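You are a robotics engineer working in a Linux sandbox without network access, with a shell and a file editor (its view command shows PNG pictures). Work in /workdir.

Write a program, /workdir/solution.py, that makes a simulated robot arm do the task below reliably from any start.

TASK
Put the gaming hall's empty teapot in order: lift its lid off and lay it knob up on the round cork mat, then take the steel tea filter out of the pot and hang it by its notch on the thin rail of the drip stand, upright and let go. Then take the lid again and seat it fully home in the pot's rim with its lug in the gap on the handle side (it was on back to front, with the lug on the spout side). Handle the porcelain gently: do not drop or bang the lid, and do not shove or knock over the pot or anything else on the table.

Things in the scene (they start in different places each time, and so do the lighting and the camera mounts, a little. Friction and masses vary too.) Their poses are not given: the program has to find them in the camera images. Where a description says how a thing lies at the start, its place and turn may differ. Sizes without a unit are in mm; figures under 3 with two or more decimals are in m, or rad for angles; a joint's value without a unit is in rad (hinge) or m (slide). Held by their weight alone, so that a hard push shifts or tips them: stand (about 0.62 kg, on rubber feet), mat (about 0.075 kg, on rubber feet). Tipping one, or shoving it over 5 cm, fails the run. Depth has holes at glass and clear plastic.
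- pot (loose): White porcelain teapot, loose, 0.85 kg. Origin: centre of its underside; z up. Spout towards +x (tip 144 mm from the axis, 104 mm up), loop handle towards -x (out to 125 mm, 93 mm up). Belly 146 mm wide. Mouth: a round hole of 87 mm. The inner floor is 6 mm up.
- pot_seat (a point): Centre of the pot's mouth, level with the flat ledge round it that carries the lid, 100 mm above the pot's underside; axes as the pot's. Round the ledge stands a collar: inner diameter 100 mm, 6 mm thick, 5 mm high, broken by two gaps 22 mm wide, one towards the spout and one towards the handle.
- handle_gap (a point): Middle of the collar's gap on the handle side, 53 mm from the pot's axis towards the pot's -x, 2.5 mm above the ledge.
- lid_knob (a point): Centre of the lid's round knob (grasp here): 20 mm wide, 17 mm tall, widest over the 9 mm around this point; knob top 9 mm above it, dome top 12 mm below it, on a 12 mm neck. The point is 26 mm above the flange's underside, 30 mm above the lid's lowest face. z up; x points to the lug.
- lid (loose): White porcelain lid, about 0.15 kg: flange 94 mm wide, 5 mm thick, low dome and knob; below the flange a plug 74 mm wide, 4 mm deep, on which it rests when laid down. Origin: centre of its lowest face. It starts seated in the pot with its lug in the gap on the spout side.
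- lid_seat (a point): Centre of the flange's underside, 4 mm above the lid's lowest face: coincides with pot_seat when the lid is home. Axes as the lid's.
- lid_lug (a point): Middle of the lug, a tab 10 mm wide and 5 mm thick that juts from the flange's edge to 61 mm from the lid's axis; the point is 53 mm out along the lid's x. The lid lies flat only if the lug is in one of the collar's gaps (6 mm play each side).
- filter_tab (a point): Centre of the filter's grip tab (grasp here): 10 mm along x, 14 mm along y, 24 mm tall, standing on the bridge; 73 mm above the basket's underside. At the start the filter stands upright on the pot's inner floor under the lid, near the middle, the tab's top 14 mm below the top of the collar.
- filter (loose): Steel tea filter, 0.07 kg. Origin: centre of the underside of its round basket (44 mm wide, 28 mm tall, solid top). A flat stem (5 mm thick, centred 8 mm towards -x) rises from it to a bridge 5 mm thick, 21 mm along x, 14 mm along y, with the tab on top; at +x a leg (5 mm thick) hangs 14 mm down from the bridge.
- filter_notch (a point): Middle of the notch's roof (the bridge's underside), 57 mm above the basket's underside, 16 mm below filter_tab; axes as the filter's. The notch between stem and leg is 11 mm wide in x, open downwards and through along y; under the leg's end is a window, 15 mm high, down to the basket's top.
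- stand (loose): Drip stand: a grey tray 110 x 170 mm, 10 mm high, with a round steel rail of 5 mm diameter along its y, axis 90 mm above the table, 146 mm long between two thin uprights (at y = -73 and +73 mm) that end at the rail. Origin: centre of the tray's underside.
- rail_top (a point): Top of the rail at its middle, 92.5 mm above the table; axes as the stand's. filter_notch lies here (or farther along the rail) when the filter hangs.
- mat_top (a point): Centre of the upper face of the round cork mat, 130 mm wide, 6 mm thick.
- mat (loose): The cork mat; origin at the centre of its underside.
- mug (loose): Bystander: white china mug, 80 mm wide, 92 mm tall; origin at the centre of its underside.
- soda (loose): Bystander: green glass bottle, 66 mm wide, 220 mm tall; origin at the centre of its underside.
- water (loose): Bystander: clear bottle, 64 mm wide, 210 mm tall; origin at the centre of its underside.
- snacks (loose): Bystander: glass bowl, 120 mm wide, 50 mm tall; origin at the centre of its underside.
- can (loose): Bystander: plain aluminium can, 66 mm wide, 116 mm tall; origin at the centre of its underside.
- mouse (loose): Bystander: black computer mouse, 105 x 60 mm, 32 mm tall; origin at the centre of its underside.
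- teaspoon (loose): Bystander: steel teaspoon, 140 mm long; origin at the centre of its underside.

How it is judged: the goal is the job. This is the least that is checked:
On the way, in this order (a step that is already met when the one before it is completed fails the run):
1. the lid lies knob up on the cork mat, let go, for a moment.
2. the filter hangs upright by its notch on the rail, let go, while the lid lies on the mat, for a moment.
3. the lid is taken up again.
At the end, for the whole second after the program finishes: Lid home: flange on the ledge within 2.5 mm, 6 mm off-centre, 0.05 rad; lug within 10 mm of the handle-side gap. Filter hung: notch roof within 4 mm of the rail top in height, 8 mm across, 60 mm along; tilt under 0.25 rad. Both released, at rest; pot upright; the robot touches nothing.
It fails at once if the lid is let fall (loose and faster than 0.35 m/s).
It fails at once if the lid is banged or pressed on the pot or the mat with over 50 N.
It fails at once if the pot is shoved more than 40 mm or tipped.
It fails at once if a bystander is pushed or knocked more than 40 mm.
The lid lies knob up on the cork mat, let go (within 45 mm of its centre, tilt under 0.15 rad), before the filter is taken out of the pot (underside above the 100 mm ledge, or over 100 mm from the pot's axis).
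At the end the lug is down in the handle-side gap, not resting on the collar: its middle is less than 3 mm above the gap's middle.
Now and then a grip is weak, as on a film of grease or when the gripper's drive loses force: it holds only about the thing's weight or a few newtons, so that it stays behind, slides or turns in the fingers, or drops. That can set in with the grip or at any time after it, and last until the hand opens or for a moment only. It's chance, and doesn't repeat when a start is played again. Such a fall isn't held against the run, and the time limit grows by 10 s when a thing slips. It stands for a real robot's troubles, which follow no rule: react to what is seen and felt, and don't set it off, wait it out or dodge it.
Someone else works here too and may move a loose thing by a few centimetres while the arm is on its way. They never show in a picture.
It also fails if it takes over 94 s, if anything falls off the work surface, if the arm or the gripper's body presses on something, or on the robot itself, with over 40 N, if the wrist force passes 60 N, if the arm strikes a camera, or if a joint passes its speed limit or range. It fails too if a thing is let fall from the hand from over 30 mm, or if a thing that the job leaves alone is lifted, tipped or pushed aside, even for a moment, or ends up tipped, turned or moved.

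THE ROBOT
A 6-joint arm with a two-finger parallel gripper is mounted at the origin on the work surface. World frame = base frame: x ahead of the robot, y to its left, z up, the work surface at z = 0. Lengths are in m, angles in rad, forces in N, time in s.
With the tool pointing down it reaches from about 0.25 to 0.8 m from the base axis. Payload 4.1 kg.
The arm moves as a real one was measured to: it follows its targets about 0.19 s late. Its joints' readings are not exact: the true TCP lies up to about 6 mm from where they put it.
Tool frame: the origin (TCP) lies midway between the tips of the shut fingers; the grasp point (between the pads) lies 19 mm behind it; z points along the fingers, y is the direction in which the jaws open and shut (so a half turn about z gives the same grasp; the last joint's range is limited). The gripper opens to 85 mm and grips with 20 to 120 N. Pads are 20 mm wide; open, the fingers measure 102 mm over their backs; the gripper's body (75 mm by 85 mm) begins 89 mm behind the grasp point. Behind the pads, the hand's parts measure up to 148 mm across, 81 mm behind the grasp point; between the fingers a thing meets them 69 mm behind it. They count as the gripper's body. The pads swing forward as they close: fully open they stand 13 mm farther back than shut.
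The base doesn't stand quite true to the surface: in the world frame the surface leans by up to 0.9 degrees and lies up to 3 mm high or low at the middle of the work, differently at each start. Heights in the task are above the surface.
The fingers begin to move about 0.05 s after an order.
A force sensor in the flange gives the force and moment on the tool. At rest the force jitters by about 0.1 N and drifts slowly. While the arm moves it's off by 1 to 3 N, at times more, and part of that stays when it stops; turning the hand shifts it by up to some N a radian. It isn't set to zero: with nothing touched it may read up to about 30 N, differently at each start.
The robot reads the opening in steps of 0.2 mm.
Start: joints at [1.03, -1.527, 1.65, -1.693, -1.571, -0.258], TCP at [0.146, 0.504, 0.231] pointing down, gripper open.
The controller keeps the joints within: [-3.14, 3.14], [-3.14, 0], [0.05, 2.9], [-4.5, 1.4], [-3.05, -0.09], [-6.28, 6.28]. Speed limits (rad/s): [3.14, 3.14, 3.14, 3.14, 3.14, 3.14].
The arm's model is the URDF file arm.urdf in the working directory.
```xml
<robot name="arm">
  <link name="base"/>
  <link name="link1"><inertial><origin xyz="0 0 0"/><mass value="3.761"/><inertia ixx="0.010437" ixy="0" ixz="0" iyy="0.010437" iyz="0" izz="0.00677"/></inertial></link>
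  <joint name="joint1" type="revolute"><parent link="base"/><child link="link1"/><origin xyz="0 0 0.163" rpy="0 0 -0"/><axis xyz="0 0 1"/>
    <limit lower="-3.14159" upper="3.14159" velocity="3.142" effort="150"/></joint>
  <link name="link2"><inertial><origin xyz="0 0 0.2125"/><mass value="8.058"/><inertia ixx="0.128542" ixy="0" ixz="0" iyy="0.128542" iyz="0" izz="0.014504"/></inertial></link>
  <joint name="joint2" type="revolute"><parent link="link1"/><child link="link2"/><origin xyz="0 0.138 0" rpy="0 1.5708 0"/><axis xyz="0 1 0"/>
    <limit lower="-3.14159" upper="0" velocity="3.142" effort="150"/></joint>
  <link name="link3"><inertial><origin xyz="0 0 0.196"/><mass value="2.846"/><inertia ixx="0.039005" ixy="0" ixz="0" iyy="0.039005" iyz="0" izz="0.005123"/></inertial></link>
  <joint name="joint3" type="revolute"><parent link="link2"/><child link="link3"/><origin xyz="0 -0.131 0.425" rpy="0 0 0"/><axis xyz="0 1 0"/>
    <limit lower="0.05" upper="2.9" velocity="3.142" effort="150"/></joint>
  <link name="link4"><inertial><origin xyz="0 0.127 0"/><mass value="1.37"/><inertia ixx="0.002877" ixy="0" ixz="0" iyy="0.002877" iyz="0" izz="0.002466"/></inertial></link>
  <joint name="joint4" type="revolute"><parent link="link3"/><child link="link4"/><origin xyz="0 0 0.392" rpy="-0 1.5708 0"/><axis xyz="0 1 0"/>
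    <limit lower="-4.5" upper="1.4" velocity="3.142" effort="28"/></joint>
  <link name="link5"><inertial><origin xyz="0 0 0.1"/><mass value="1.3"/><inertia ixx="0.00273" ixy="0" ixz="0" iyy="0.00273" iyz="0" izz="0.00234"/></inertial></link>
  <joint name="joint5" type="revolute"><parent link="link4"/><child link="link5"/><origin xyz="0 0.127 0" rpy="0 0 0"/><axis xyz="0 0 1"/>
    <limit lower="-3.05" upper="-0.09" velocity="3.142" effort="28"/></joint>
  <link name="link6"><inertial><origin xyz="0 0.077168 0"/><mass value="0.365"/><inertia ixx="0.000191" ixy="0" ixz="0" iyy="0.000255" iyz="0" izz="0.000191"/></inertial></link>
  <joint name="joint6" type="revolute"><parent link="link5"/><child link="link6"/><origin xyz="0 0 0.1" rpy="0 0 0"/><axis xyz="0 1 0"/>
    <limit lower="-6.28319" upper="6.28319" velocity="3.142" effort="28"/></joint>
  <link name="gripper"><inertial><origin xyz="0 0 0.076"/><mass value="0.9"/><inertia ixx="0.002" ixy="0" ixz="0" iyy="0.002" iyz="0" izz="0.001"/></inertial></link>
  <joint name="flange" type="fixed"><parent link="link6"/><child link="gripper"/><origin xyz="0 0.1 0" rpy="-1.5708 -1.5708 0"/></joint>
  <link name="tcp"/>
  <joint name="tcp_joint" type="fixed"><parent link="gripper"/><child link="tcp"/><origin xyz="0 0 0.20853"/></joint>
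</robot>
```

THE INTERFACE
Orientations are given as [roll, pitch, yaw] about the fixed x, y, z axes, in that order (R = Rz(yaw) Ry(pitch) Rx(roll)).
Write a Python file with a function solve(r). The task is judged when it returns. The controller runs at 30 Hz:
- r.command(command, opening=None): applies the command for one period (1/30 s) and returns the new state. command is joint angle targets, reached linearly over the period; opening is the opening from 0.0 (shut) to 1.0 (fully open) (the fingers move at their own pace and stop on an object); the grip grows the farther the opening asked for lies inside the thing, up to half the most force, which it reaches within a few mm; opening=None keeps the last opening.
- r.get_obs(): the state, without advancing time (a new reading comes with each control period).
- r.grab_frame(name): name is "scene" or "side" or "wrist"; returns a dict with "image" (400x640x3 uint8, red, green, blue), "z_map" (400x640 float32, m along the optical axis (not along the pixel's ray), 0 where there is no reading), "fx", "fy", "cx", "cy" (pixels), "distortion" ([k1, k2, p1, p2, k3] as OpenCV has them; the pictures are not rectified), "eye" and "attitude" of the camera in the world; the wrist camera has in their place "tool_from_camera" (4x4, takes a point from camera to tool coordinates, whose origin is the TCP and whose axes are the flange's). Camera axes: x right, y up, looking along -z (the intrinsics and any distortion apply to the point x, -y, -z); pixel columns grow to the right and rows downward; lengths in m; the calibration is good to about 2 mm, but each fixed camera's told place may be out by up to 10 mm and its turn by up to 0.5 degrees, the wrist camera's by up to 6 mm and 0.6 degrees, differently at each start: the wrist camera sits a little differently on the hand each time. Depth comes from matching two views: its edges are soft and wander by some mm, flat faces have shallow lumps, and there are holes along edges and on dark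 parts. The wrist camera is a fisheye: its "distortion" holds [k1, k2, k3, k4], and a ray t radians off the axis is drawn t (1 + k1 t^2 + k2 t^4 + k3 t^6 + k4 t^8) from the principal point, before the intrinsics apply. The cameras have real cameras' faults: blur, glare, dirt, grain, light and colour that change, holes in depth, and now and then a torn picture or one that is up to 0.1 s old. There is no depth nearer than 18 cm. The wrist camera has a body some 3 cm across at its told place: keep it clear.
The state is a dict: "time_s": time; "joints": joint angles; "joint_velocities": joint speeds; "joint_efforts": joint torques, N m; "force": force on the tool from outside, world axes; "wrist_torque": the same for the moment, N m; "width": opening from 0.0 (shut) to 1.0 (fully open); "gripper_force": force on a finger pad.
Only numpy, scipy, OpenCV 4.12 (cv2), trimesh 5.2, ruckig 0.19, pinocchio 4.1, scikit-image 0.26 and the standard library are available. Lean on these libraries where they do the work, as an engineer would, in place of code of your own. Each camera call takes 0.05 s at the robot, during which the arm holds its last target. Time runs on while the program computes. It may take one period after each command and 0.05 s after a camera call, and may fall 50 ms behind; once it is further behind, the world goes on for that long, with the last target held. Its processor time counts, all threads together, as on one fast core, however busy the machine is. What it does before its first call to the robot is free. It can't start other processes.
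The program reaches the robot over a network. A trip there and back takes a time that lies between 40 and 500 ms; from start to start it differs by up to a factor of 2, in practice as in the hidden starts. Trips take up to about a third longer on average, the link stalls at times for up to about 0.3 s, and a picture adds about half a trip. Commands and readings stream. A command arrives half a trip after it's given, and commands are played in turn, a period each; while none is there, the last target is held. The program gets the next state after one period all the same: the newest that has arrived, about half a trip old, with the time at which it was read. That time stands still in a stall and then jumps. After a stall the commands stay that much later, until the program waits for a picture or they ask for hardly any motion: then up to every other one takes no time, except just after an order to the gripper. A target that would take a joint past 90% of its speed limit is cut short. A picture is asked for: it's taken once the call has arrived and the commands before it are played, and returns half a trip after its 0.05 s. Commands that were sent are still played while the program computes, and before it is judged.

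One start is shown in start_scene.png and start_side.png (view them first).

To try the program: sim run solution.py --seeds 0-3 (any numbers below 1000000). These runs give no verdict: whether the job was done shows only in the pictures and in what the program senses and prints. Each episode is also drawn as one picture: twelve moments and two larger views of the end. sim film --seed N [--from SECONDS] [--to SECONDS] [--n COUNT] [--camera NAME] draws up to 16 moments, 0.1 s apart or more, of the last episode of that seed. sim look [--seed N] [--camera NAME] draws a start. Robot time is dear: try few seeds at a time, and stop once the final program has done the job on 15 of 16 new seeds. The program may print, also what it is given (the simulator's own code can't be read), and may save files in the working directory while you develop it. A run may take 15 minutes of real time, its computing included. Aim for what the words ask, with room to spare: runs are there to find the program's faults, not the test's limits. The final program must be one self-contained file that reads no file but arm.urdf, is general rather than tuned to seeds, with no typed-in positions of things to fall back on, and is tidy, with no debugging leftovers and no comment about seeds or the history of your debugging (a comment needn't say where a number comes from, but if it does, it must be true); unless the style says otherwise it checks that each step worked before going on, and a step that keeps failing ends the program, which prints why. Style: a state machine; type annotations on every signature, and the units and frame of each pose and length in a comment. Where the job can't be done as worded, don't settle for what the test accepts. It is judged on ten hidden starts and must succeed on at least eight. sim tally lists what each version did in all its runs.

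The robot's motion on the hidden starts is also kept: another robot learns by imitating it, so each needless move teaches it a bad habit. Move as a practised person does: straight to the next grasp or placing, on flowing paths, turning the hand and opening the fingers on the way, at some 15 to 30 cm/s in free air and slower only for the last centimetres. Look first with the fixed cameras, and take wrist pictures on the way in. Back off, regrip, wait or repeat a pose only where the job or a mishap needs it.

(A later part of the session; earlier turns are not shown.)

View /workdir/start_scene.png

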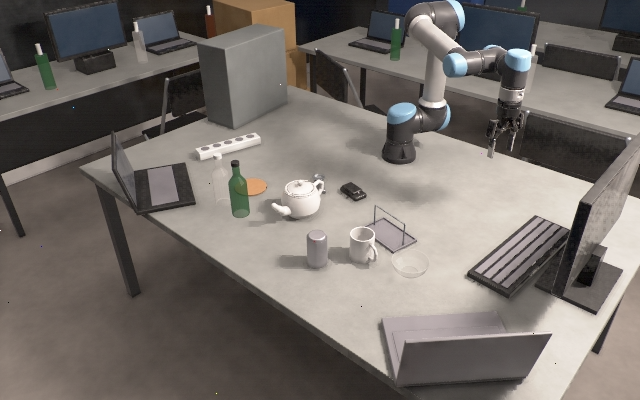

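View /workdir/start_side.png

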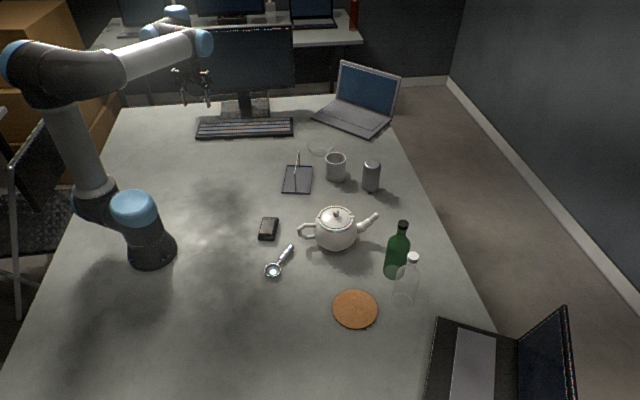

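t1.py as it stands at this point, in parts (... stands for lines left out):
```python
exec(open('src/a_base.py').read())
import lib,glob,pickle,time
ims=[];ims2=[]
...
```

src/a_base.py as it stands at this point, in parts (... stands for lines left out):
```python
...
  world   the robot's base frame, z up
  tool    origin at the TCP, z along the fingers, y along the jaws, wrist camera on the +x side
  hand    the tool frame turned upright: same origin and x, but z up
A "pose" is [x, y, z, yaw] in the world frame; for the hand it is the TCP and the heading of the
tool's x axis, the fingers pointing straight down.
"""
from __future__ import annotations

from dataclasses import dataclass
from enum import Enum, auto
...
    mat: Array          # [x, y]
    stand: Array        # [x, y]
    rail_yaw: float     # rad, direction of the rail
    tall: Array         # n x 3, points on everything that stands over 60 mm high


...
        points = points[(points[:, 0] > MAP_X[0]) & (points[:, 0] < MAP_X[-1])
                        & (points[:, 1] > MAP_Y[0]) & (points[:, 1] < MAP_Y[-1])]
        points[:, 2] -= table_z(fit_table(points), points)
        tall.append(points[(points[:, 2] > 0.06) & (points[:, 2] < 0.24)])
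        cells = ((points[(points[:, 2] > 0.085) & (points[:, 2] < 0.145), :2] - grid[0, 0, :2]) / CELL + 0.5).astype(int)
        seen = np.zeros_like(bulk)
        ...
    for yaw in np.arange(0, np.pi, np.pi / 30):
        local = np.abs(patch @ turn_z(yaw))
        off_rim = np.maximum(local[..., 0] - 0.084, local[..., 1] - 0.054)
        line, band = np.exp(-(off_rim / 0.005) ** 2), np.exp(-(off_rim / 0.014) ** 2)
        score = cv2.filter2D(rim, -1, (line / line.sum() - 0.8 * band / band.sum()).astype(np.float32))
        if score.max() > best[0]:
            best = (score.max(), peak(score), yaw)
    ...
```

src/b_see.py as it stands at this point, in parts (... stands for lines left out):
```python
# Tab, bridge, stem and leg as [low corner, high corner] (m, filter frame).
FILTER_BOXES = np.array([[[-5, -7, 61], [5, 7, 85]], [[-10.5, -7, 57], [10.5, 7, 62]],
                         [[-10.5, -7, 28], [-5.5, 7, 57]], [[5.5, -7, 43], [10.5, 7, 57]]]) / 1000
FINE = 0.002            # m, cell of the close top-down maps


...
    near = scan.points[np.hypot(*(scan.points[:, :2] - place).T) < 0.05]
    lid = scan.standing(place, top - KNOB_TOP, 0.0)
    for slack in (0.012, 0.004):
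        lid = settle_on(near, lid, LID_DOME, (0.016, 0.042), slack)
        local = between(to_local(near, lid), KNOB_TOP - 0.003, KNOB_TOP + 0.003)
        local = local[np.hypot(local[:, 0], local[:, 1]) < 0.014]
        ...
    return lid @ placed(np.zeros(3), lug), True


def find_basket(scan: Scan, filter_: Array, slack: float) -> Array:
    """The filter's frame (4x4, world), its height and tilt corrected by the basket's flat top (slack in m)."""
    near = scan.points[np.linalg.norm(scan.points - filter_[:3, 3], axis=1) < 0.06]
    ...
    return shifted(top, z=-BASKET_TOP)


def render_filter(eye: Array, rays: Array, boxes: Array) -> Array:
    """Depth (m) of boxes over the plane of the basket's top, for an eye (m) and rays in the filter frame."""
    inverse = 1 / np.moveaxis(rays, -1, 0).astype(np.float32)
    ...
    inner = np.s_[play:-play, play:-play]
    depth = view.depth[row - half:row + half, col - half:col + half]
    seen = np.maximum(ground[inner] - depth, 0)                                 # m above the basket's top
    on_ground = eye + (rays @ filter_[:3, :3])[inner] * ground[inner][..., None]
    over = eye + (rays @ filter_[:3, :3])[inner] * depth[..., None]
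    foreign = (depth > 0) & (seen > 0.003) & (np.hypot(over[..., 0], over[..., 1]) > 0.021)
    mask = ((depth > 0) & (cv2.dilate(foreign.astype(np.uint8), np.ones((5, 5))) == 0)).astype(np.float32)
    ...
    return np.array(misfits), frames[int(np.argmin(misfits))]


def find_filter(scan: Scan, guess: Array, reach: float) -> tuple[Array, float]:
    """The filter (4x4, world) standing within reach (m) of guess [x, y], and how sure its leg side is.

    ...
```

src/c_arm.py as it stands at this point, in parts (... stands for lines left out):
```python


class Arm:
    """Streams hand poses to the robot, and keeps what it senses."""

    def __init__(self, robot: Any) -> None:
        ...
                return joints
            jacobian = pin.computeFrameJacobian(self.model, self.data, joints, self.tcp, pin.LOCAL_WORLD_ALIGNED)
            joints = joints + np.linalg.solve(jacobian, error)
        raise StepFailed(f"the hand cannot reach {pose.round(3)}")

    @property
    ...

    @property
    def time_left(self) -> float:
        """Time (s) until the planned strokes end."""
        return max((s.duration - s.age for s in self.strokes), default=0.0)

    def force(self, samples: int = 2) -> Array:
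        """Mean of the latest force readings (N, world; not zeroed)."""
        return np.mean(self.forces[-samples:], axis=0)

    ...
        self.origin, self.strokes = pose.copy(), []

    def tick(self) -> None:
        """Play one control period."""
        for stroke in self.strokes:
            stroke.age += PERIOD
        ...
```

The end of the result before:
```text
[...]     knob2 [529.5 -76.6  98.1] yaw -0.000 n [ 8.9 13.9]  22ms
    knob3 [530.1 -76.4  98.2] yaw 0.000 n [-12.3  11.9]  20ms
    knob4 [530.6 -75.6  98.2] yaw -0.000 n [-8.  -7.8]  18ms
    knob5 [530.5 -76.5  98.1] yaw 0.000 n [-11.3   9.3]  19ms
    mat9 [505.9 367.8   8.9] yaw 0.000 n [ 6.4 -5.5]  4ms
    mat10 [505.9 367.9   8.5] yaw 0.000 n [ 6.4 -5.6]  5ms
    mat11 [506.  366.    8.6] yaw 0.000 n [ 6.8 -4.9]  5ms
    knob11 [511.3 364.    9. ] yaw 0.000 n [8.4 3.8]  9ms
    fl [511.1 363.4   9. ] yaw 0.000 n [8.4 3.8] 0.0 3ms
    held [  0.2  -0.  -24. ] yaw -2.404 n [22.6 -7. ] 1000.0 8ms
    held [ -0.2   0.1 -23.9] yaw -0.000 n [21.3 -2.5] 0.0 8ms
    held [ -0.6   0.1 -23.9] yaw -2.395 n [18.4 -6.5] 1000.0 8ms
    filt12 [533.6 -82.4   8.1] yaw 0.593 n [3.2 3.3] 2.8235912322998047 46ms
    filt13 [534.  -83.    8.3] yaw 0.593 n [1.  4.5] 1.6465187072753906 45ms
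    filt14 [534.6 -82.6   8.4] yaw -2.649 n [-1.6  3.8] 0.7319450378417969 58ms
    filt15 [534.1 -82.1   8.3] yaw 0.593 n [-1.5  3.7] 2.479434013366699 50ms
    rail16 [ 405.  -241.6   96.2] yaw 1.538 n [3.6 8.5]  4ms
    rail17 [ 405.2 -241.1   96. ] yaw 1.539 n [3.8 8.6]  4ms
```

```bash
cd /workdir; python - <<'E'
s=open('src/a_base.py').read()
a=s.index('A "pose" is');b=s.index('"""\nfrom __fut')
s=s[:a]+'''A thing's frame is a 4x4 matrix (thing -> world unless said otherwise). The hand's "pose" is the
same as a vector [x, y, z, yaw, pitch, roll], with the yaw not wrapped; at zero pitch and roll the
fingers point straight down.
'''+s[b:]
s=s.replace("    tall: Array         # n x 3, points on everything that stands over 60 mm high","    bottles: Array      # n x 2, points on the tops of the things that are too tall to pass over")
s=s.replace("tall.append(points[(points[:, 2] > 0.06) & (points[:, 2] < 0.24)])","tall.append(points[(points[:, 2] > 0.175) & (points[:, 2] < 0.225), :2])")
s=s.replace("""        line, band = np.exp(-(off_rim / 0.005) ** 2), np.exp(-(off_rim / 0.014) ** 2)
""","""        line, band = np.exp(-(off_rim / 0.006) ** 2), np.exp(-(off_rim / 0.016) ** 2)
""")
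open('src/a_base.py','w').write(s)
s=open('src/b_see.py').read()
s=s.replace("    on_ground = eye + (rays @ filter_[:3, :3])[inner] * ground[inner][..., None]\n","")
a=s.index('def find_basket');b=s.index('def render_filter')
s=s[:a]+'''def find_in_hand(scan: Scan, thing: Array, outline: Array, ring: tuple[float, float]) -> Array:
    """The frame (4x4, world) of a held thing that may have slid down or swung between the pads.

    thing is where it was gripped; outline and ring (m) describe its top, as for settle_on.
    """
    near = scan.points[np.linalg.norm(scan.points - thing[:3, 3], axis=1) < 0.08]
    few = near[::1 + len(near) // 600]
    pivot = shifted(scan.hand, z=0.010)
    best = (0, thing)
    for swing in np.arange(-0.7, 0.71, 0.1):
        swung = pivot @ placed(np.zeros(3), 0.0, np.array([np.tan(swing), 0, 1])) @ np.linalg.inv(pivot) @ thing
        local = to_local(few, swung)
        radius = np.hypot(local[:, 0], local[:, 1])
        error = (local[:, 2] - np.interp(radius, *outline))[(radius > ring[0]) & (radius < ring[1])]
        slides = np.arange(-0.020, 0.007, 0.001)
        counts = (np.abs(error - slides[:, None]) < 0.0015).sum(axis=1)
        if counts.max() > best[0]:
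            best = (counts.max(), shifted(swung, z=slides[np.argmax(counts)]))
    return settle_on(near, settle_on(near, best[1], outline, ring, 0.005), outline, ring, 0.003)


'''+s[b:]
s=s.replace("(0.016, 0.042)","DOME_RING")
s=s.replace("FINE = 0.002 ","BASKET_LID = np.array([[0.0, BASKET_RADIUS], [BASKET_TOP, BASKET_TOP]])     # outline of the basket's top\nBASKET_RING = (0.0, 0.020)      # m, radii between which that outline is clean\nDOME_RING = (0.016, 0.042)      # m, the same for the lid's dome\nFINE = 0.002 ")
open('src/b_see.py','w').write(s)
E
cat > src/c_arm.py <<'E'


# ---------------------------------------------------------------- the arm

FLIP = np.diag([1.0, -1.0, -1.0, 1.0])      # hand <-> tool
LEAD = 0.08         # s of the arm's lag that is made up for by aiming ahead
SPEED = 0.28        # m/s in free air
TURN_RATE = 1.8     # rad/s
RAMP = 0.5          # s to get up to speed
BOTTLE_ROOM = 0.10  # m from the TCP to a bottle's top while passing it


class Slipped(StepFailed):
    """The jaws have shut on nothing."""


def frame_of(pose: Array) -> Array:
    """The hand's frame (4x4, world) at a pose."""
    frame = np.eye(4)
    frame[:3] = np.c_[pin.rpy.rpyToMatrix(pose[5], pose[4], pose[3]), pose[:3]]
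    return frame


def pose_of(frame: Array, near_yaw: float) -> Array:
    """The hand's pose for a frame (4x4, world), with the yaw next to the given one (rad)."""
    roll, pitch, yaw = pin.rpy.matrixToRpy(frame[:3, :3].copy())
    return np.r_[frame[:3, 3], near_yaw + wrap(yaw - near_yaw), pitch, roll]


def rise(height: float) -> Array:
    """The change of pose that lifts the hand by a height (m, world z)."""
    return np.array([0, 0, height, 0, 0, 0.0])


@dataclass
class Stroke:
    """A smooth change of the hand's pose. Strokes that overlap in time add up to one flowing path."""
    shift: Array        # change of pose (m, rad, world)
    duration: float     # s
    age: float = 0.0    # s, negative until it begins

    @staticmethod
    def paced(shift: Array, speed: float = SPEED) -> Stroke:
        """A stroke that keeps within a top speed (m/s) and TURN_RATE."""
        cruise = max(np.linalg.norm(shift[:3]) / speed, np.linalg.norm(shift[3:]) / TURN_RATE)
        return Stroke(shift, cruise + RAMP if cruise > RAMP else max(2 * np.sqrt(cruise * RAMP), 0.25))

    def share(self, age: Any) -> Any:
        """Share of the shift made at an age (s)."""
        ramp = min(RAMP, self.duration / 2)
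        edge = np.maximum(np.minimum(age, self.duration - age), 0)
        part = np.where(edge < ramp, (edge - ramp / np.pi * np.sin(np.pi * edge / ramp)) / 2, edge - ramp / 2)
        part = part / (self.duration - ramp)
        return np.where(age < self.duration / 2, part, 1 - part)

    def time_for(self, length: float) -> float:
        """Time (s) that the first, or the last, stretch of the given length (m) takes."""
        ages = np.linspace(0, self.duration, 50)
        return float(np.interp(length, self.share(ages) * np.linalg.norm(self.shift[:3]), ages))


class Arm:
    """Streams hand poses to the robot, and keeps what it senses."""

    def __init__(self, robot: Any) -> None:
        self.model = pin.buildModelFromUrdf("arm.urdf")
        self.data = self.model.createData()
        self.tcp = self.model.getFrameId("tcp")
        self.robot = robot
        self.state = robot.get_obs()
        self.joints = np.array(self.state["joints"], float)     # rad, last target
        self.origin = pose_of(self.hand(self.joints), 0.0)      # pose that the strokes start from
        self.target = self.origin.copy()                        # pose being ordered now
        self.strokes: list[Stroke] = []
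        self.opening = STROKE                                   # m, ordered
        self.empty_below = -np.inf                              # m, jaw gap that means the load is gone
        self.forces = [np.array(self.state["force"], float)]    # N, world

    def hand(self, joints: Array) -> Array:
        """The hand's frame (4x4, world) at the given joint angles (rad)."""
        pin.framesForwardKinematics(self.model, self.data, np.asarray(joints, float))
        return self.data.oMf[self.tcp].homogeneous @ FLIP

    def solve_joints(self, pose: Array) -> Array:
        """Joint angles (rad) for a pose, next to the last target."""
        goal, joints = frame_of(pose), self.joints.copy()
        for _ in range(20):
            hand = self.hand(joints)
            error = np.r_[pose[:3] - hand[:3, 3], pin.log3(goal[:3, :3] @ hand[:3, :3].T)]
            if np.abs(error).max() < 1e-6:
                return joints
            jacobian = pin.computeFrameJacobian(self.model, self.data, joints, self.tcp, pin.LOCAL_WORLD_ALIGNED)
            joints = joints + np.linalg.solve(jacobian, error)
        raise StepFailed(f"the hand cannot reach {pose.round(3)}")

    def nearest_yaw(self, yaw: float, period: float, place: Array) -> float:
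        """Of yaw + n * period (rad), the one with the least turn that the last joint allows at place [x, y]."""
        now = self.target
        options = now[3] + wrap(yaw - now[3], period) + period * np.array([0, -1, 1])
        last_joint = self.joints[5] + np.arctan2(place[1], place[0]) - np.arctan2(now[1], now[0]) - (options - now[3])
        return float(options[np.argmin(np.abs(options - now[3]) + 100 * (np.abs(last_joint) > 5.7))])

    def pose_for(self, frame: Array) -> Array:
        """The pose for a hand frame (4x4, world), reached with the least turn."""
        return pose_of(frame, self.nearest_yaw(yaw_of(frame), 2 * np.pi, frame[:2, 3]))

    @property
    def goal(self) -> Array:
        """The pose at which the planned strokes end."""
        return self.origin + sum(s.shift for s in self.strokes)

    @property
    def pose(self) -> Array:
        """The pose by the latest joint readings."""
        return pose_of(self.hand(self.state["joints"]), self.target[3])

    @property
    def gap(self) -> float:
        """The opening of the jaws as read (m); it reads some mm less than the thing in a firm grip."""
        return self.state["width"] * STROKE

    @property
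    def time_left(self) -> float:
        """Time (s) until the planned strokes end."""
        return max((s.duration - s.age for s in self.strokes), default=0.0)

    def force(self, samples: int = 2) -> Array:
        """Mean of the latest force readings (N, world; not zeroed)."""
        return np.mean(self.forces[-samples:], axis=0)

    def add(self, stroke: Stroke, overlap: float = 0.0) -> None:
        """Plan a stroke to begin the given time (s) before those already planned end."""
        stroke.age = -max(self.time_left - overlap, 0.0)
        self.strokes.append(stroke)

    def halt(self, pose: Array) -> None:
        """Drop the planned strokes and hold a pose."""
        self.origin, self.target, self.strokes = pose.copy(), pose.copy(), []

    def brake(self) -> None:
        """Drop the planned strokes and ease to a stop."""
        velocity = sum(s.shift * (s.share(s.age + PERIOD) - s.share(s.age)) for s in self.strokes) / PERIOD
        self.halt(self.target)
        if np.any(velocity):
            self.origin -= velocity * 0.1
            self.strokes = [Stroke(velocity * 0.2, 0.4, 0.2)]

    def tick(self) -> None:
        """Play one control period."""
        for stroke in self.strokes:
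            stroke.age += PERIOD
        self.origin = self.origin + sum(s.shift for s in self.strokes if s.age >= s.duration)
        self.strokes = [s for s in self.strokes if s.age < s.duration]
        before, self.target = self.target, self.origin + sum(s.shift * s.share(s.age) for s in self.strokes)
        self.joints = self.solve_joints(self.target + (self.target - before) * LEAD / PERIOD)
        self.state = self.robot.command(self.joints, self.opening / STROKE)
        self.forces.append(np.array(self.state["force"], float))
        if self.gap < self.empty_below:
            self.empty_below = -np.inf
            raise Slipped("it slipped from the fingers")

    def wait_for(self, condition: Callable[[], bool], limit: float) -> bool:
        """Play on until the condition holds, for at most limit (s); tells whether it came to hold."""
        for _ in range(round(limit / PERIOD)):
            if condition():
                return True
            self.tick()
        return condition()

    def run(self, max_force: float = 25.0) -> None:
        """Play the planned strokes; give way and fail if the force changes by more than max_force (N)."""
        free = self.force(4)
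        while self.strokes:
            self.tick()
            if np.linalg.norm(self.force() - free) > max_force:
                self.halt(self.pose)
                raise StepFailed("the hand met something on its way")

    def arrive(self, within: float) -> None:
        """Play the planned strokes, and on until the hand is within a distance (m) of their end."""
        self.run()
        levers = np.array([1, 1, 1, 0.1, 0.2, 0.2])         # m per unit of the pose, as the camera sees it
        self.wait_for(lambda: np.linalg.norm((self.pose - self.target) * levers) < within, 1.5)

    def travel(self, goal: Array, clear: float, slack: float, bottles: Array) -> None:
        """Plan one arc up, across and down to a goal pose, bowing round the bottles (n x 2, m, world).

        Below the TCP height clear (m, world) the hand strays no more than slack (m) from the verticals
        over its start and its goal.
        """
        start = self.goal
        across = Stroke.paced((goal - start) * [1, 1, 0, 1, 1, 1])
        length = np.linalg.norm(across.shift[:2])
        if length < slack and min(start[2], goal[2]) > clear - 0.03 or min(start[2], goal[2]) >= clear:
            across = Stroke.paced(goal - start)
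            self.add(across)
        else:
            top = max(clear + 0.012, start[2], goal[2])
            up, down = Stroke.paced(rise(top - start[2])), Stroke.paced(rise(goal[2] - top))
            edge = min(across.time_for(slack), across.duration / 3)
            if top > start[2]:
                self.add(up)
            self.add(across, up.time_for(top - clear) + edge)
            if top > goal[2]:
                self.add(down, down.time_for(top - clear) + edge)
        if length > 0.10 and len(bottles):
            self.bow(across, start[:2], bottles)

    def bow(self, across: Stroke, start: Array, bottles: Array) -> None:
        """Bend a planned stroke from start [x, y] sideways, as little as keeps it off the bottles (m, world)."""
        side = np.array([-across.shift[1], across.shift[0], 0, 0, 0, 0]) / np.linalg.norm(across.shift[:2])
        half = Stroke(side, across.duration / 2)
        ages = np.linspace(0, across.duration, 25)
        line = start + across.share(ages)[:, None] * across.shift[:2]
        bulge = (half.share(ages) - half.share(ages - half.duration))[:, None] * side[:2]
        widths = np.array([0, -1, 1, -2, 2, -3, 3, -4, 4]) * 0.025
        room = np.array([distance.cdist(line + width * bulge, bottles).min() for width in widths])
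        width = widths[np.argmax(room >= min(BOTTLE_ROOM, room.max() - 0.003))]
        self.strokes += [Stroke(side * width, half.duration, across.age),
                         Stroke(-side * width, half.duration, across.age - half.duration)]

    def descend(self, goal: Array, free: float, speed: float = 0.16) -> None:
        """Plan the way down to a goal pose, lined up with it after the first free metres of the descent."""
        shift = goal - self.goal
        line_up, down = Stroke.paced(shift * [1, 1, 0, 1, 1, 1]), Stroke.paced(rise(shift[2]), speed)
        self.add(line_up)
        self.add(down, down.time_for(free) + 0.2 * line_up.duration)

    def touch_down(self, height: float, beyond: float) -> float:
        """Play the planned strokes, then feel down for a contact expected at a TCP height (m, world).

        The target is never far below the hand, which bounds the force whatever the delay. Returns how
        far (m) above the expected height the contact came; -inf if none came within beyond (m) below it.
        """
        free = self.force(4)
        self.run(12.0)
        self.wait_for(lambda: self.pose[2] - self.target[2] < 0.002 or self.force()[2] - free[2] > 8, 1.0)
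        if self.force()[2] - free[2] < 5:
            free = self.force(5)
        for _ in range(round(5 / PERIOD)):
            pose = self.pose
            above = pose[2] - height
            if self.force()[2] - free[2] > (7.0 if above > 0.002 else 3.0):
                self.halt(np.r_[self.target[:2], pose[2], self.target[3:]])
                return above
            if above < -beyond:
                break
            lowest = pose[2] - (0.002 if above > 0.0025 else 0.0011)
            self.origin[2] = np.clip(lowest, self.origin[2] - 0.012 * PERIOD, self.origin[2])
            self.tick()
        return -np.inf

    def grip(self, least: float) -> None:
        """Shut the jaws on a thing whose firm grip reads more than least (m), and from then on watch the grip."""
        self.opening = 0.0
        firm = self.wait_for(lambda: self.state["gripper_force"] > 35 or self.gap < least, 0.9)
        if self.gap < least:
            raise StepFailed("the jaws shut on nothing")
        if not firm:
            raise StepFailed("the grip is weak")
        self.empty_below = least

    def release(self, opening: float) -> None:
        """Open the jaws (m), and wait until they are nearly there."""
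        self.empty_below, self.opening = -np.inf, opening
        self.wait_for(lambda: self.gap > opening - 0.010, 1.5)
E
cat > src/d_job.py <<'E'


# ---------------------------------------------------------------- the job

LID_GRIP = 0.021        # m, TCP above the lid's lowest face: the pads cover the knob and clear the dome
LID_OPENING = 0.045     # m
LID_LEAST = 0.009       # m, jaw reading below which the knob is not in the grip
TAB_GRIP = 0.066        # m, TCP above the filter's underside: the finger tips clear the bridge
TAB_OPENING = 0.034     # m
TAB_LEAST = 0.002       # m, jaw reading below which the tab is not in the grip
CLUTTER = 0.124         # m above the table, over everything but the bottles and the seated lid's knob
HOOK_SIDE = 0.032       # m beside the rail, where the basket passes it
HOOK_LIFT = 0.019       # m above the hanging place, where the rail passes the window under the leg
SURE_SIDE = 0.002       # m^2 of misfit by which the filter's leg side counts as known
TRIES = 4


class State(Enum):
    """The steps of the job."""
    TAKE_LID = auto()
    LAY_LID = auto()
    TAKE_FILTER = auto()
    HANG_FILTER = auto()
    SEAT_LID = auto()
    LEAVE = auto()
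    DONE = auto()


class Job:
    """The state machine. Each step checks its own result and names the next one."""

    def __init__(self, robot: Any) -> None:
        self.robot = robot
        self.arm = Arm(robot)
        frame = robot.grab_frame("wrist")
        self.lens = Lens(frame)
        self.mount = FLIP @ calibrate_wrist(self.lens, frame)       # 4x4, camera -> hand
        layout = survey([fixed_view(robot.grab_frame(name)) for name in ("scene", "side")])
        self.bottles = layout.bottles
        # Where the things were last seen (4x4, world).
        self.pot = placed(np.r_[layout.pot, LEDGE], 0.0)
        self.lid = shifted(self.pot, z=-PLUG)
        self.filter = shifted(self.pot, z=-LEDGE)
        self.mat = placed(np.r_[layout.mat, MAT_TOP], 0.0)
        self.rail = placed(np.r_[layout.stand, RAIL_TOP], layout.rail_yaw)
        self.held = np.eye(4)       # 4x4, the gripped thing -> hand
        self.side_evidence = 0.0    # m^2 of misfit in favour of the leg being at the filter frame's +x
        self.lid_moved = False
        self.filter_hung = False
        self.lost = False           # the thing to take next has slipped, and may lie some way off

    def run(self) -> None:
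        """Step through the job; a step that keeps failing ends it."""
        steps = {State.TAKE_LID: self.take_lid, State.LAY_LID: self.lay_lid, State.TAKE_FILTER: self.take_filter,
                 State.HANG_FILTER: self.hang_filter, State.SEAT_LID: self.seat_lid, State.LEAVE: self.leave}
        failures = dict.fromkeys(State, 0)
        state = State.TAKE_LID
        while state is not State.DONE:
            try:
                state = steps[state]()
            except StepFailed as failure:
                print(f"{self.arm.state['time_s']:.1f} s, {state.name}: {failure}")
                failures[state] += 1
                if failures[state] >= TRIES:
                    raise StepFailed(f"{state.name} failed {TRIES} times, last because {failure}") from failure
                state = self.recover(state, failure)

    def recover(self, state: State, failure: StepFailed) -> State:
        """The step to go on with after a failure: the same one, or taking the thing again if it is not held."""
        arm = self.arm
        arm.brake()
        if arm.empty_below > 0:
            return state
        with_filter = state in (State.TAKE_FILTER, State.HANG_FILTER)
        if isinstance(failure, Slipped):
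            fell_from = frame_of(arm.pose) @ self.held
            if with_filter:
                self.filter = placed(np.r_[fell_from[:2, 3], 0.0], yaw_of(fell_from))
            else:
                self.lid = placed(np.r_[fell_from[:2, 3], LEDGE - PLUG], yaw_of(fell_from))
        self.lost = isinstance(failure, (Slipped, NotSeen))
        arm.release(TAB_OPENING if with_filter else LID_OPENING)
        return State.TAKE_FILTER if with_filter else State.TAKE_LID

    def look(self) -> Scan:
        """A wrist picture, as soon as the hand is all but still."""
        arm = self.arm
        arm.arrive(0.002)
        frame = self.robot.grab_frame("wrist")
        arm.state = self.robot.get_obs()
        hand = arm.hand(arm.state["joints"])
        return Scan(View(self.lens, frame["image"], frame["z_map"], hand @ self.mount), hand)

    def free_yaw(self, wanted: float, place: Array) -> float:
        """The hand yaw (rad) next to the wanted one that keeps camera and knuckles off the bottles at place [x, y]."""
        if len(self.bottles) == 0:
            return wanted
        options = wanted + np.array([0, -1, 1, -2, 2, -3, 3]) * 0.3
        parts = np.array([[0.09, 0, 0], [0, 0.06, 0], [0, -0.06, 0]])       # m, hand frame
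        room = np.array([distance.cdist((parts @ turn_z(yaw).T)[:, :2] + place, self.bottles).min() for yaw in options])
        return float(options[np.argmax(room >= min(0.055, room.max()))])

    def carry(self, thing: Array, clear: float, slack: float) -> None:
        """Plan the arc that takes the held thing to a frame (4x4, world); clear and slack as for Arm.travel."""
        self.arm.travel(self.hand_pose(thing), clear, slack, self.bottles)

    def hand_pose(self, thing: Array) -> Array:
        """The hand's pose that puts the held thing at a frame (4x4, world)."""
        return self.arm.pose_for(thing @ np.linalg.inv(self.held))

    def see_held_lid(self, scan: Scan) -> bool:
        """Measure how the lid sits in the hand; tells whether its lug was seen."""
        lid, lug_seen = trace_flange(scan, find_in_hand(scan, scan.hand @ self.held, LID_DOME, DOME_RING))
        self.held = np.linalg.inv(scan.hand) @ settle_on(scan.points, lid, LID_DOME, DOME_RING, 0.003)
        return lug_seen

    def see_lying_lid(self, scan: Scan, reach: float) -> None:
        """Find the lid within reach (m) of where it was. If its lug is not seen, the old heading is kept."""
        lid = find_knob(scan, self.lid[:2, 3], reach)
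        lid = placed(lid[:3, 3], yaw_of(self.lid), lid[:3, 2])
        if scan.height(lid) < LEDGE / 2:
            lid, _ = trace_flange(scan, lid)
        self.lid = lid

    def take_lid(self) -> State:
        """Grip the lid by its knob, in the pot or wherever it lies."""
        arm, place = self.arm, self.lid[:2, 3]
        arm.opening = LID_OPENING

        def grip_yaw() -> float:
            """The hand's yaw (rad); for seating, the lug has to be on the camera's side."""
            yaw = arm.goal[3]
            if self.filter_hung:
                lug = yaw_of(self.lid)
                yaw = lug + np.clip(wrap(yaw - lug), -0.7, 0.7)
            return arm.nearest_yaw(self.free_yaw(yaw, self.lid[:2, 3]), 2 * np.pi, place)

        height = self.lid[2, 3] + KNOB_TOP + (0.05 if self.lost else 0.03)
        arm.travel(np.r_[place, height, grip_yaw(), 0, 0], CLUTTER + 0.012, 0.012, self.bottles)
        scan = self.look()
        if not self.lid_moved:
            self.pot = find_pot(scan, place)
            self.lid = shifted(self.pot, z=-PLUG)
        self.see_lying_lid(scan, 0.14 if self.lost else 0.06 if self.lid_moved else 0.01)
        self.lost = False
        up = self.lid[:3, 2] if tilt_of(self.lid, scan.up) > 0.06 else scan.up
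        hand = placed(from_local(LID_GRIP * UP, self.lid), grip_yaw(), up)
        arm.descend(arm.pose_for(hand), arm.goal[2] - self.lid[2, 3] - KNOB_TOP - 0.006)
        arm.arrive(0.004)
        arm.grip(LID_LEAST)
        self.held = np.linalg.inv(hand) @ self.lid
        self.lid_moved = True
        return State.SEAT_LID if self.filter_hung else State.LAY_LID

    def lay_lid(self) -> State:
        """Lay the lid on the mat, turned half of the way to how it will be seated."""
        arm, place = self.arm, self.mat[:2, 3]
        lug = yaw_of(self.held)                                                 # rad, hand frame
        yaw = self.free_yaw(yaw_of(self.pot) + np.pi / 2 - lug, place)
        slack = 0.002 if np.linalg.norm(arm.goal[:2] - place) > 0.05 else 0.05
        self.carry(placed(self.mat[:3, 3] + 0.04 * UP, yaw + lug), CLUTTER + LID_GRIP, slack)
        scan = self.look()
        self.see_held_lid(scan)
        self.mat = find_mat(scan, place)
        lid = placed(self.mat[:3, 3], yaw_of(scan.hand @ self.held), scan.up)
        goal = self.hand_pose(lid)
        arm.descend(goal + rise(0.002), 0.025, 0.10)
        if abs(arm.touch_down(goal[2], 0.005)) > 0.004:
            raise StepFailed("the lid did not come to rest at the height of the mat")
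        self.lid = lid
        arm.release(LID_OPENING)
        scan = self.look()
        self.see_lying_lid(scan, 0.02)
        self.mat = find_mat(scan, self.mat[:2, 3])
        if tilt_of(self.lid, scan.up) > 0.08 or np.linalg.norm(self.lid[:3, 3] - self.mat[:3, 3]) > 0.03:
            raise StepFailed("the lid does not lie flat in the middle of the mat")
        return State.TAKE_LID if self.filter_hung else State.TAKE_FILTER

    def weigh_side(self, scan: Scan) -> None:
        """Add a picture's evidence on which side the held filter's leg is, and turn its frame to suit."""
        pads = np.array([[[5, -10, 66], [12, 10, 130]], [[-12, -10, 66], [-5, 10, 130]]]) / 1000    # m, filter frame
        misfits, _ = match_filter(scan, scan.hand @ self.held, np.array([0, np.pi]), np.vstack([FILTER_BOXES, pads]))
        self.side_evidence += misfits[1] - misfits[0]
        if self.side_evidence < 0:
            self.held = self.held @ placed(np.zeros(3), np.pi)
            self.side_evidence *= -1

    def take_filter(self) -> State:
        """Grip the filter across the broad faces of its tab, so that the notch runs along the hand's x."""
        arm = self.arm
        place = self.filter[:2, 3] if self.lost else self.pot[:2, 3]
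        yaw = arm.goal[3] if self.lost else arm.nearest_yaw(yaw_of(self.pot) + np.pi / 2, np.pi, place)
        arm.travel(np.r_[place, CLUTTER + 0.014, yaw, 0, 0], CLUTTER + 0.004, 0.012, self.bottles)
        arm.wait_for(lambda: arm.target[2] > CLUTTER, 2.0)
        arm.opening = TAB_OPENING
        scan = self.look()
        if not self.lost:
            self.pot = find_pot(scan, place)
            place = self.pot[:2, 3]
        self.filter, self.side_evidence = find_filter(scan, place, 0.14 if self.lost else 0.02)
        self.lost = False
        yaw = arm.nearest_yaw(yaw_of(self.filter) + np.pi / 2, np.pi, place)
        hand = placed(from_local(TAB_GRIP * UP, self.filter), yaw, scan.up)
        arm.descend(arm.pose_for(hand), arm.goal[2] - self.pot[2, 3] - 0.004)
        arm.arrive(0.004)
        arm.grip(TAB_LEAST)
        self.held = np.linalg.inv(hand) @ self.filter
        self.weigh_side(self.look())
        return State.HANG_FILTER

    def hanging(self) -> Array:
        """The held filter's frame (4x4, world) when hung, with the hand's x along the rail's."""
        return shifted(self.rail @ placed(np.zeros(3), np.sign(yaw_of(self.held)) * np.pi / 2), z=-NOTCH_ROOF)

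    def hang_filter(self) -> State:
        """Lower the filter beside the rail, bring the rail in through the window, and set the notch on it."""
        arm, place = self.arm, self.rail[:2, 3]
        self.rail = placed(self.rail[:3, 3], arm.nearest_yaw(yaw_of(self.rail), np.pi, place))
        hover = shifted(self.hanging(), x=-HOOK_SIDE, z=NOTCH_ROOF + 0.022)
        self.carry(hover, CLUTTER + TAB_GRIP, 0.008)
        for _ in range(TRIES):
            scan = self.look()
            seen = np.linalg.inv(scan.hand) @ find_in_hand(scan, scan.hand @ self.held, BASKET_LID, BASKET_RING)
            # The pads leave it free only to slide, and to swing about the hand's y.
            self.held = placed(seen[:3, 3] * [1, 0, 1], np.sign(yaw_of(self.held)) * np.pi / 2, seen[:3, 2] * [1, 0, 1])
            self.weigh_side(scan)
            if self.side_evidence > SURE_SIDE:
                break
        self.rail = find_rail(scan, place, yaw_of(self.rail))
        hung = self.hanging()
        goal, entry = self.hand_pose(hung), self.hand_pose(shifted(hung, x=-HOOK_SIDE, z=HOOK_LIFT))
        inside = goal + rise(HOOK_LIFT)
        arm.descend(entry, 0.014)
        arm.add(Stroke.paced(inside - entry, 0.10), 0.22)
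        arm.add(Stroke.paced(rise(0.002 - HOOK_LIFT), 0.06), 0.22)
        try:
            if not -0.007 < arm.touch_down(goal[2], 0.007) < 0.004:
                raise StepFailed("the notch did not come to rest on the rail")
        except Slipped:
            raise
        except StepFailed:
            for pose in (np.r_[arm.goal[:2], inside[2:]], entry, entry + rise(0.06)):
                arm.add(Stroke.paced(pose - arm.goal, 0.10), 0.1)
            arm.run()
            self.side_evidence = 0.0
            raise
        self.filter = hung
        arm.release(TAB_OPENING)
        scan = self.look()
        seen = settle_on(scan.points, hung, BASKET_LID, BASKET_RING, 0.006)
        if abs(seen[2, 3] - hung[2, 3]) > 0.004 or tilt_of(seen, scan.up) > 0.2:
            raise NotSeen("the filter does not hang upright on the rail")
        self.filter_hung = True
        return State.TAKE_LID

    def seat_lid(self) -> State:
        """Set the lid into the pot's collar with its lug in the gap on the handle side."""
        arm = self.arm

        def home() -> Array:
            """The lid's frame (4x4, world) when seated."""
            return self.pot @ placed(-PLUG * UP, np.pi)

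        self.carry(shifted(home(), z=0.034), CLUTTER + LID_GRIP, 0.012)
        scan = self.look()
        if not self.see_held_lid(scan):
            print("The lug is hidden in this grip; taking the lid afresh from the mat.")
            return State.LAY_LID
        self.pot = find_pot(scan, self.pot[:2, 3])
        goal = self.hand_pose(home())
        arm.descend(goal + rise(0.007), 0.018, 0.10)
        if abs(arm.touch_down(goal[2], 0.005)) > 0.003:
            raise StepFailed("the lid did not come to rest at the height of the ledge")
        self.lid = home()
        arm.release(LID_OPENING)
        scan = self.look()
        self.see_lying_lid(scan, 0.01)
        off = to_local(self.lid[:3, 3], home())
        if abs(off[2]) > 0.002 or np.hypot(*off[:2]) > 0.005 or tilt_of(self.lid, scan.up) > 0.04:
            raise StepFailed("the lid is not fully home")
        return State.LEAVE

    def leave(self) -> State:
        """Draw the hand up from the lid."""
        self.arm.add(Stroke.paced(rise(0.06)))
        self.arm.arrive(0.003)
        return State.DONE


def solve(r: Any) -> None:
    """Do the job with robot r, and say how it ended."""
    try:
        Job(r).run()
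        print("Done: the filter hangs on the rail and the lid is home.")
    except StepFailed as failure:
        print(f"Stopped: {failure}.")
E
cat > dbg.py <<'E'

PREFIX='r'
def _trace(cls,name,fmt):
    f=getattr(cls,name) if cls else globals()[name]
    def g(*a,**k):
        r=f(*a,**k);print('  %.1f'%REC.o['time_s'],name,fmt(r,a));return r
    if cls:setattr(cls,name,g)
    else:globals()[name]=g
def _F(F): return '%s y%.2f n%s'%((F[:3,3]*1e3).round(1),yaw_of(F),(F[:2,2]*1e3).round())
_trace(None,'find_pot',lambda r,a:_F(r));_trace(None,'find_rail',lambda r,a:_F(r)+' g%s %.2f'%((a[1]*1e3).round(),a[2]));_trace(None,'find_mat',lambda r,a:_F(r)+' g%s'%(a[1]*1e3).round())
_trace(None,'find_filter',lambda r,a:_F(r[0])+' %.1f'%(r[1]*1e3))
_trace(Job,'see_held_lid',lambda r,a:_F(a[0].held)+str(r));_trace(Job,'see_lying_lid',lambda r,a:_F(a[0].lid))
_trace(Job,'weigh_side',lambda r,a:_F(a[0].held)+' %.1f'%(a[0].side_evidence*1e3));_trace(Arm,'touch_down',lambda r,a:'%.1f'%(r*1e3))
E
cat > b.sh <<'E'
cat src/[a-z]_*.py > solution.py; cat solution.py dbg.py rec.py > run.py
E
sh b.sh; sim run run.py --seeds 1,2
```

```text
seed 1: ran (29.27 s, 0.16 s of it while the program computed)
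  peaks (forces smoothed over 0.04 s; joint_speed as a share of its limit): {'wrist_N': 11.65, 'joint_speed': 0.48}
  printed:
      3.6 find_pot [529.8 -76.4 102.4] y0.47 n[3. 3.]
      3.6 see_lying_lid [529.6 -76.2  98.2] y0.47 n[ 4. 22.]
      7.6 see_held_lid [ -0.4   0.2 -25.5] y-0.84 n[22. -6.]True
      7.6 find_mat [508. 368.   8.] y0.00 n[ 1. -5.] g[512. 364.]
      8.8 touch_down 0.6
      9.2 see_lying_lid [508.8 367.8   8.8] y2.03 n[-9. -3.]
      9.2 find_mat [508.  368.    8.5] y0.00 n[ 2. -5.] g[508. 368.]
      11.8 find_pot [529.9 -76.7 102.3] y0.47 n[1. 5.]
      11.8 find_filter [533.8 -83.2   8.2] y0.39 n[1. 5.] 1.0
      13.2 weigh_side [  0.   0. -66.] y-1.57 n[0. 0.] 5.7
      15.2 weigh_side [ -0.   0. -66.] y-1.57 n[21. -0.] 7.6
      15.2 find_rail [ 406.2 -242.9   96.2] y1.55 n[3. 9.] g[ 420. -248.] 1.57
      17.6 touch_down 0.3
      21.3 see_lying_lid [508.3 367.8   8.9] y2.03 n[-2. 14.]
      25.2 see_held_lid [ -0.5   0.  -21.5] y0.49 n[13. -9.]True
      25.2 find_pot [530.6 -76.2 102.3] y0.48 n[-2.  3.]
      26.8 touch_down -0.3
      27.2 see_lying_lid [531.1 -76.5  98.1] y-2.66 n[-11.   8.]
    Done: the filter hangs on the rail and the lid is home.
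    saved r_428235 t=27.9
seed 2: ran (30.73 s, 0.17 s of it while the program computed)
  peaks (forces smoothed over 0.04 s; joint_speed as a share of its limit): {'wrist_N': 10.94, 'joint_speed': 0.56}; upsets: ['mat was moved 19 mm at 6.6 s']
  printed:
      3.7 find_pot [634.7 -39.4  99.9] y-0.74 n[-19. -10.]
      3.7 see_lying_lid [634.7 -38.4  96.1] y-0.74 n[-20.   8.]
      7.7 see_held_lid [ -1.4  -0.4 -24.7] y-2.14 n[10.  6.]True
      7.7 find_mat [ 408. -408.    1.] y0.00 n[-14.  -8.] g[ 400. -384.]
      8.9 touch_down 0.6
      9.3 see_lying_lid [ 408.  -408.1    1.8] y0.71 n[-22.  -6.]
      9.3 find_mat [ 408.  -406.     1.4] y0.00 n[-14.  -8.] g[ 408. -408.]
      12.0 find_pot [633.9 -37.4 100. ] y-0.74 n[-11. -15.]
      12.0 find_filter [634.5 -32.    6.1] y-1.47 n[-11. -15.] 1.6
      13.6 weigh_side [  0.  -0. -66.] y-1.57 n[-0.  0.] 1.7
      16.0 weigh_side [ -0.    0.  -65.6] y1.57 n[38.  0.] 0.8
      16.1 weigh_side [ -0.    0.  -65.6] y1.57 n[35. -0.] 5.9
      16.1 find_rail [450.9 225.7  94.2] y1.68 n[-17. -18.] g[460. 232.] 1.68
      18.9 touch_down 0.6
      22.8 see_lying_lid [ 407.6 -409.5    1.4] y0.70 n[-16.  11.]
      26.7 see_held_lid [  0.1  -0.  -21.1] y-0.69 n[ 6. -0.]True
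      26.7 find_pot [634.4 -37.4  99.9] y-0.74 n[-15. -16.]
      28.2 touch_down 0.1
      28.7 see_lying_lid [634.6 -37.3  96.2] y2.40 n[-30. -22.]
    Done: the filter hangs on the rail and the lid is home.
    saved r_411006 t=29.4
seed 1 drawn, picture: /workdir/pics/film_11_1.png
seed 2 drawn, picture: /workdir/pics/film_11_2.png
2 run
```

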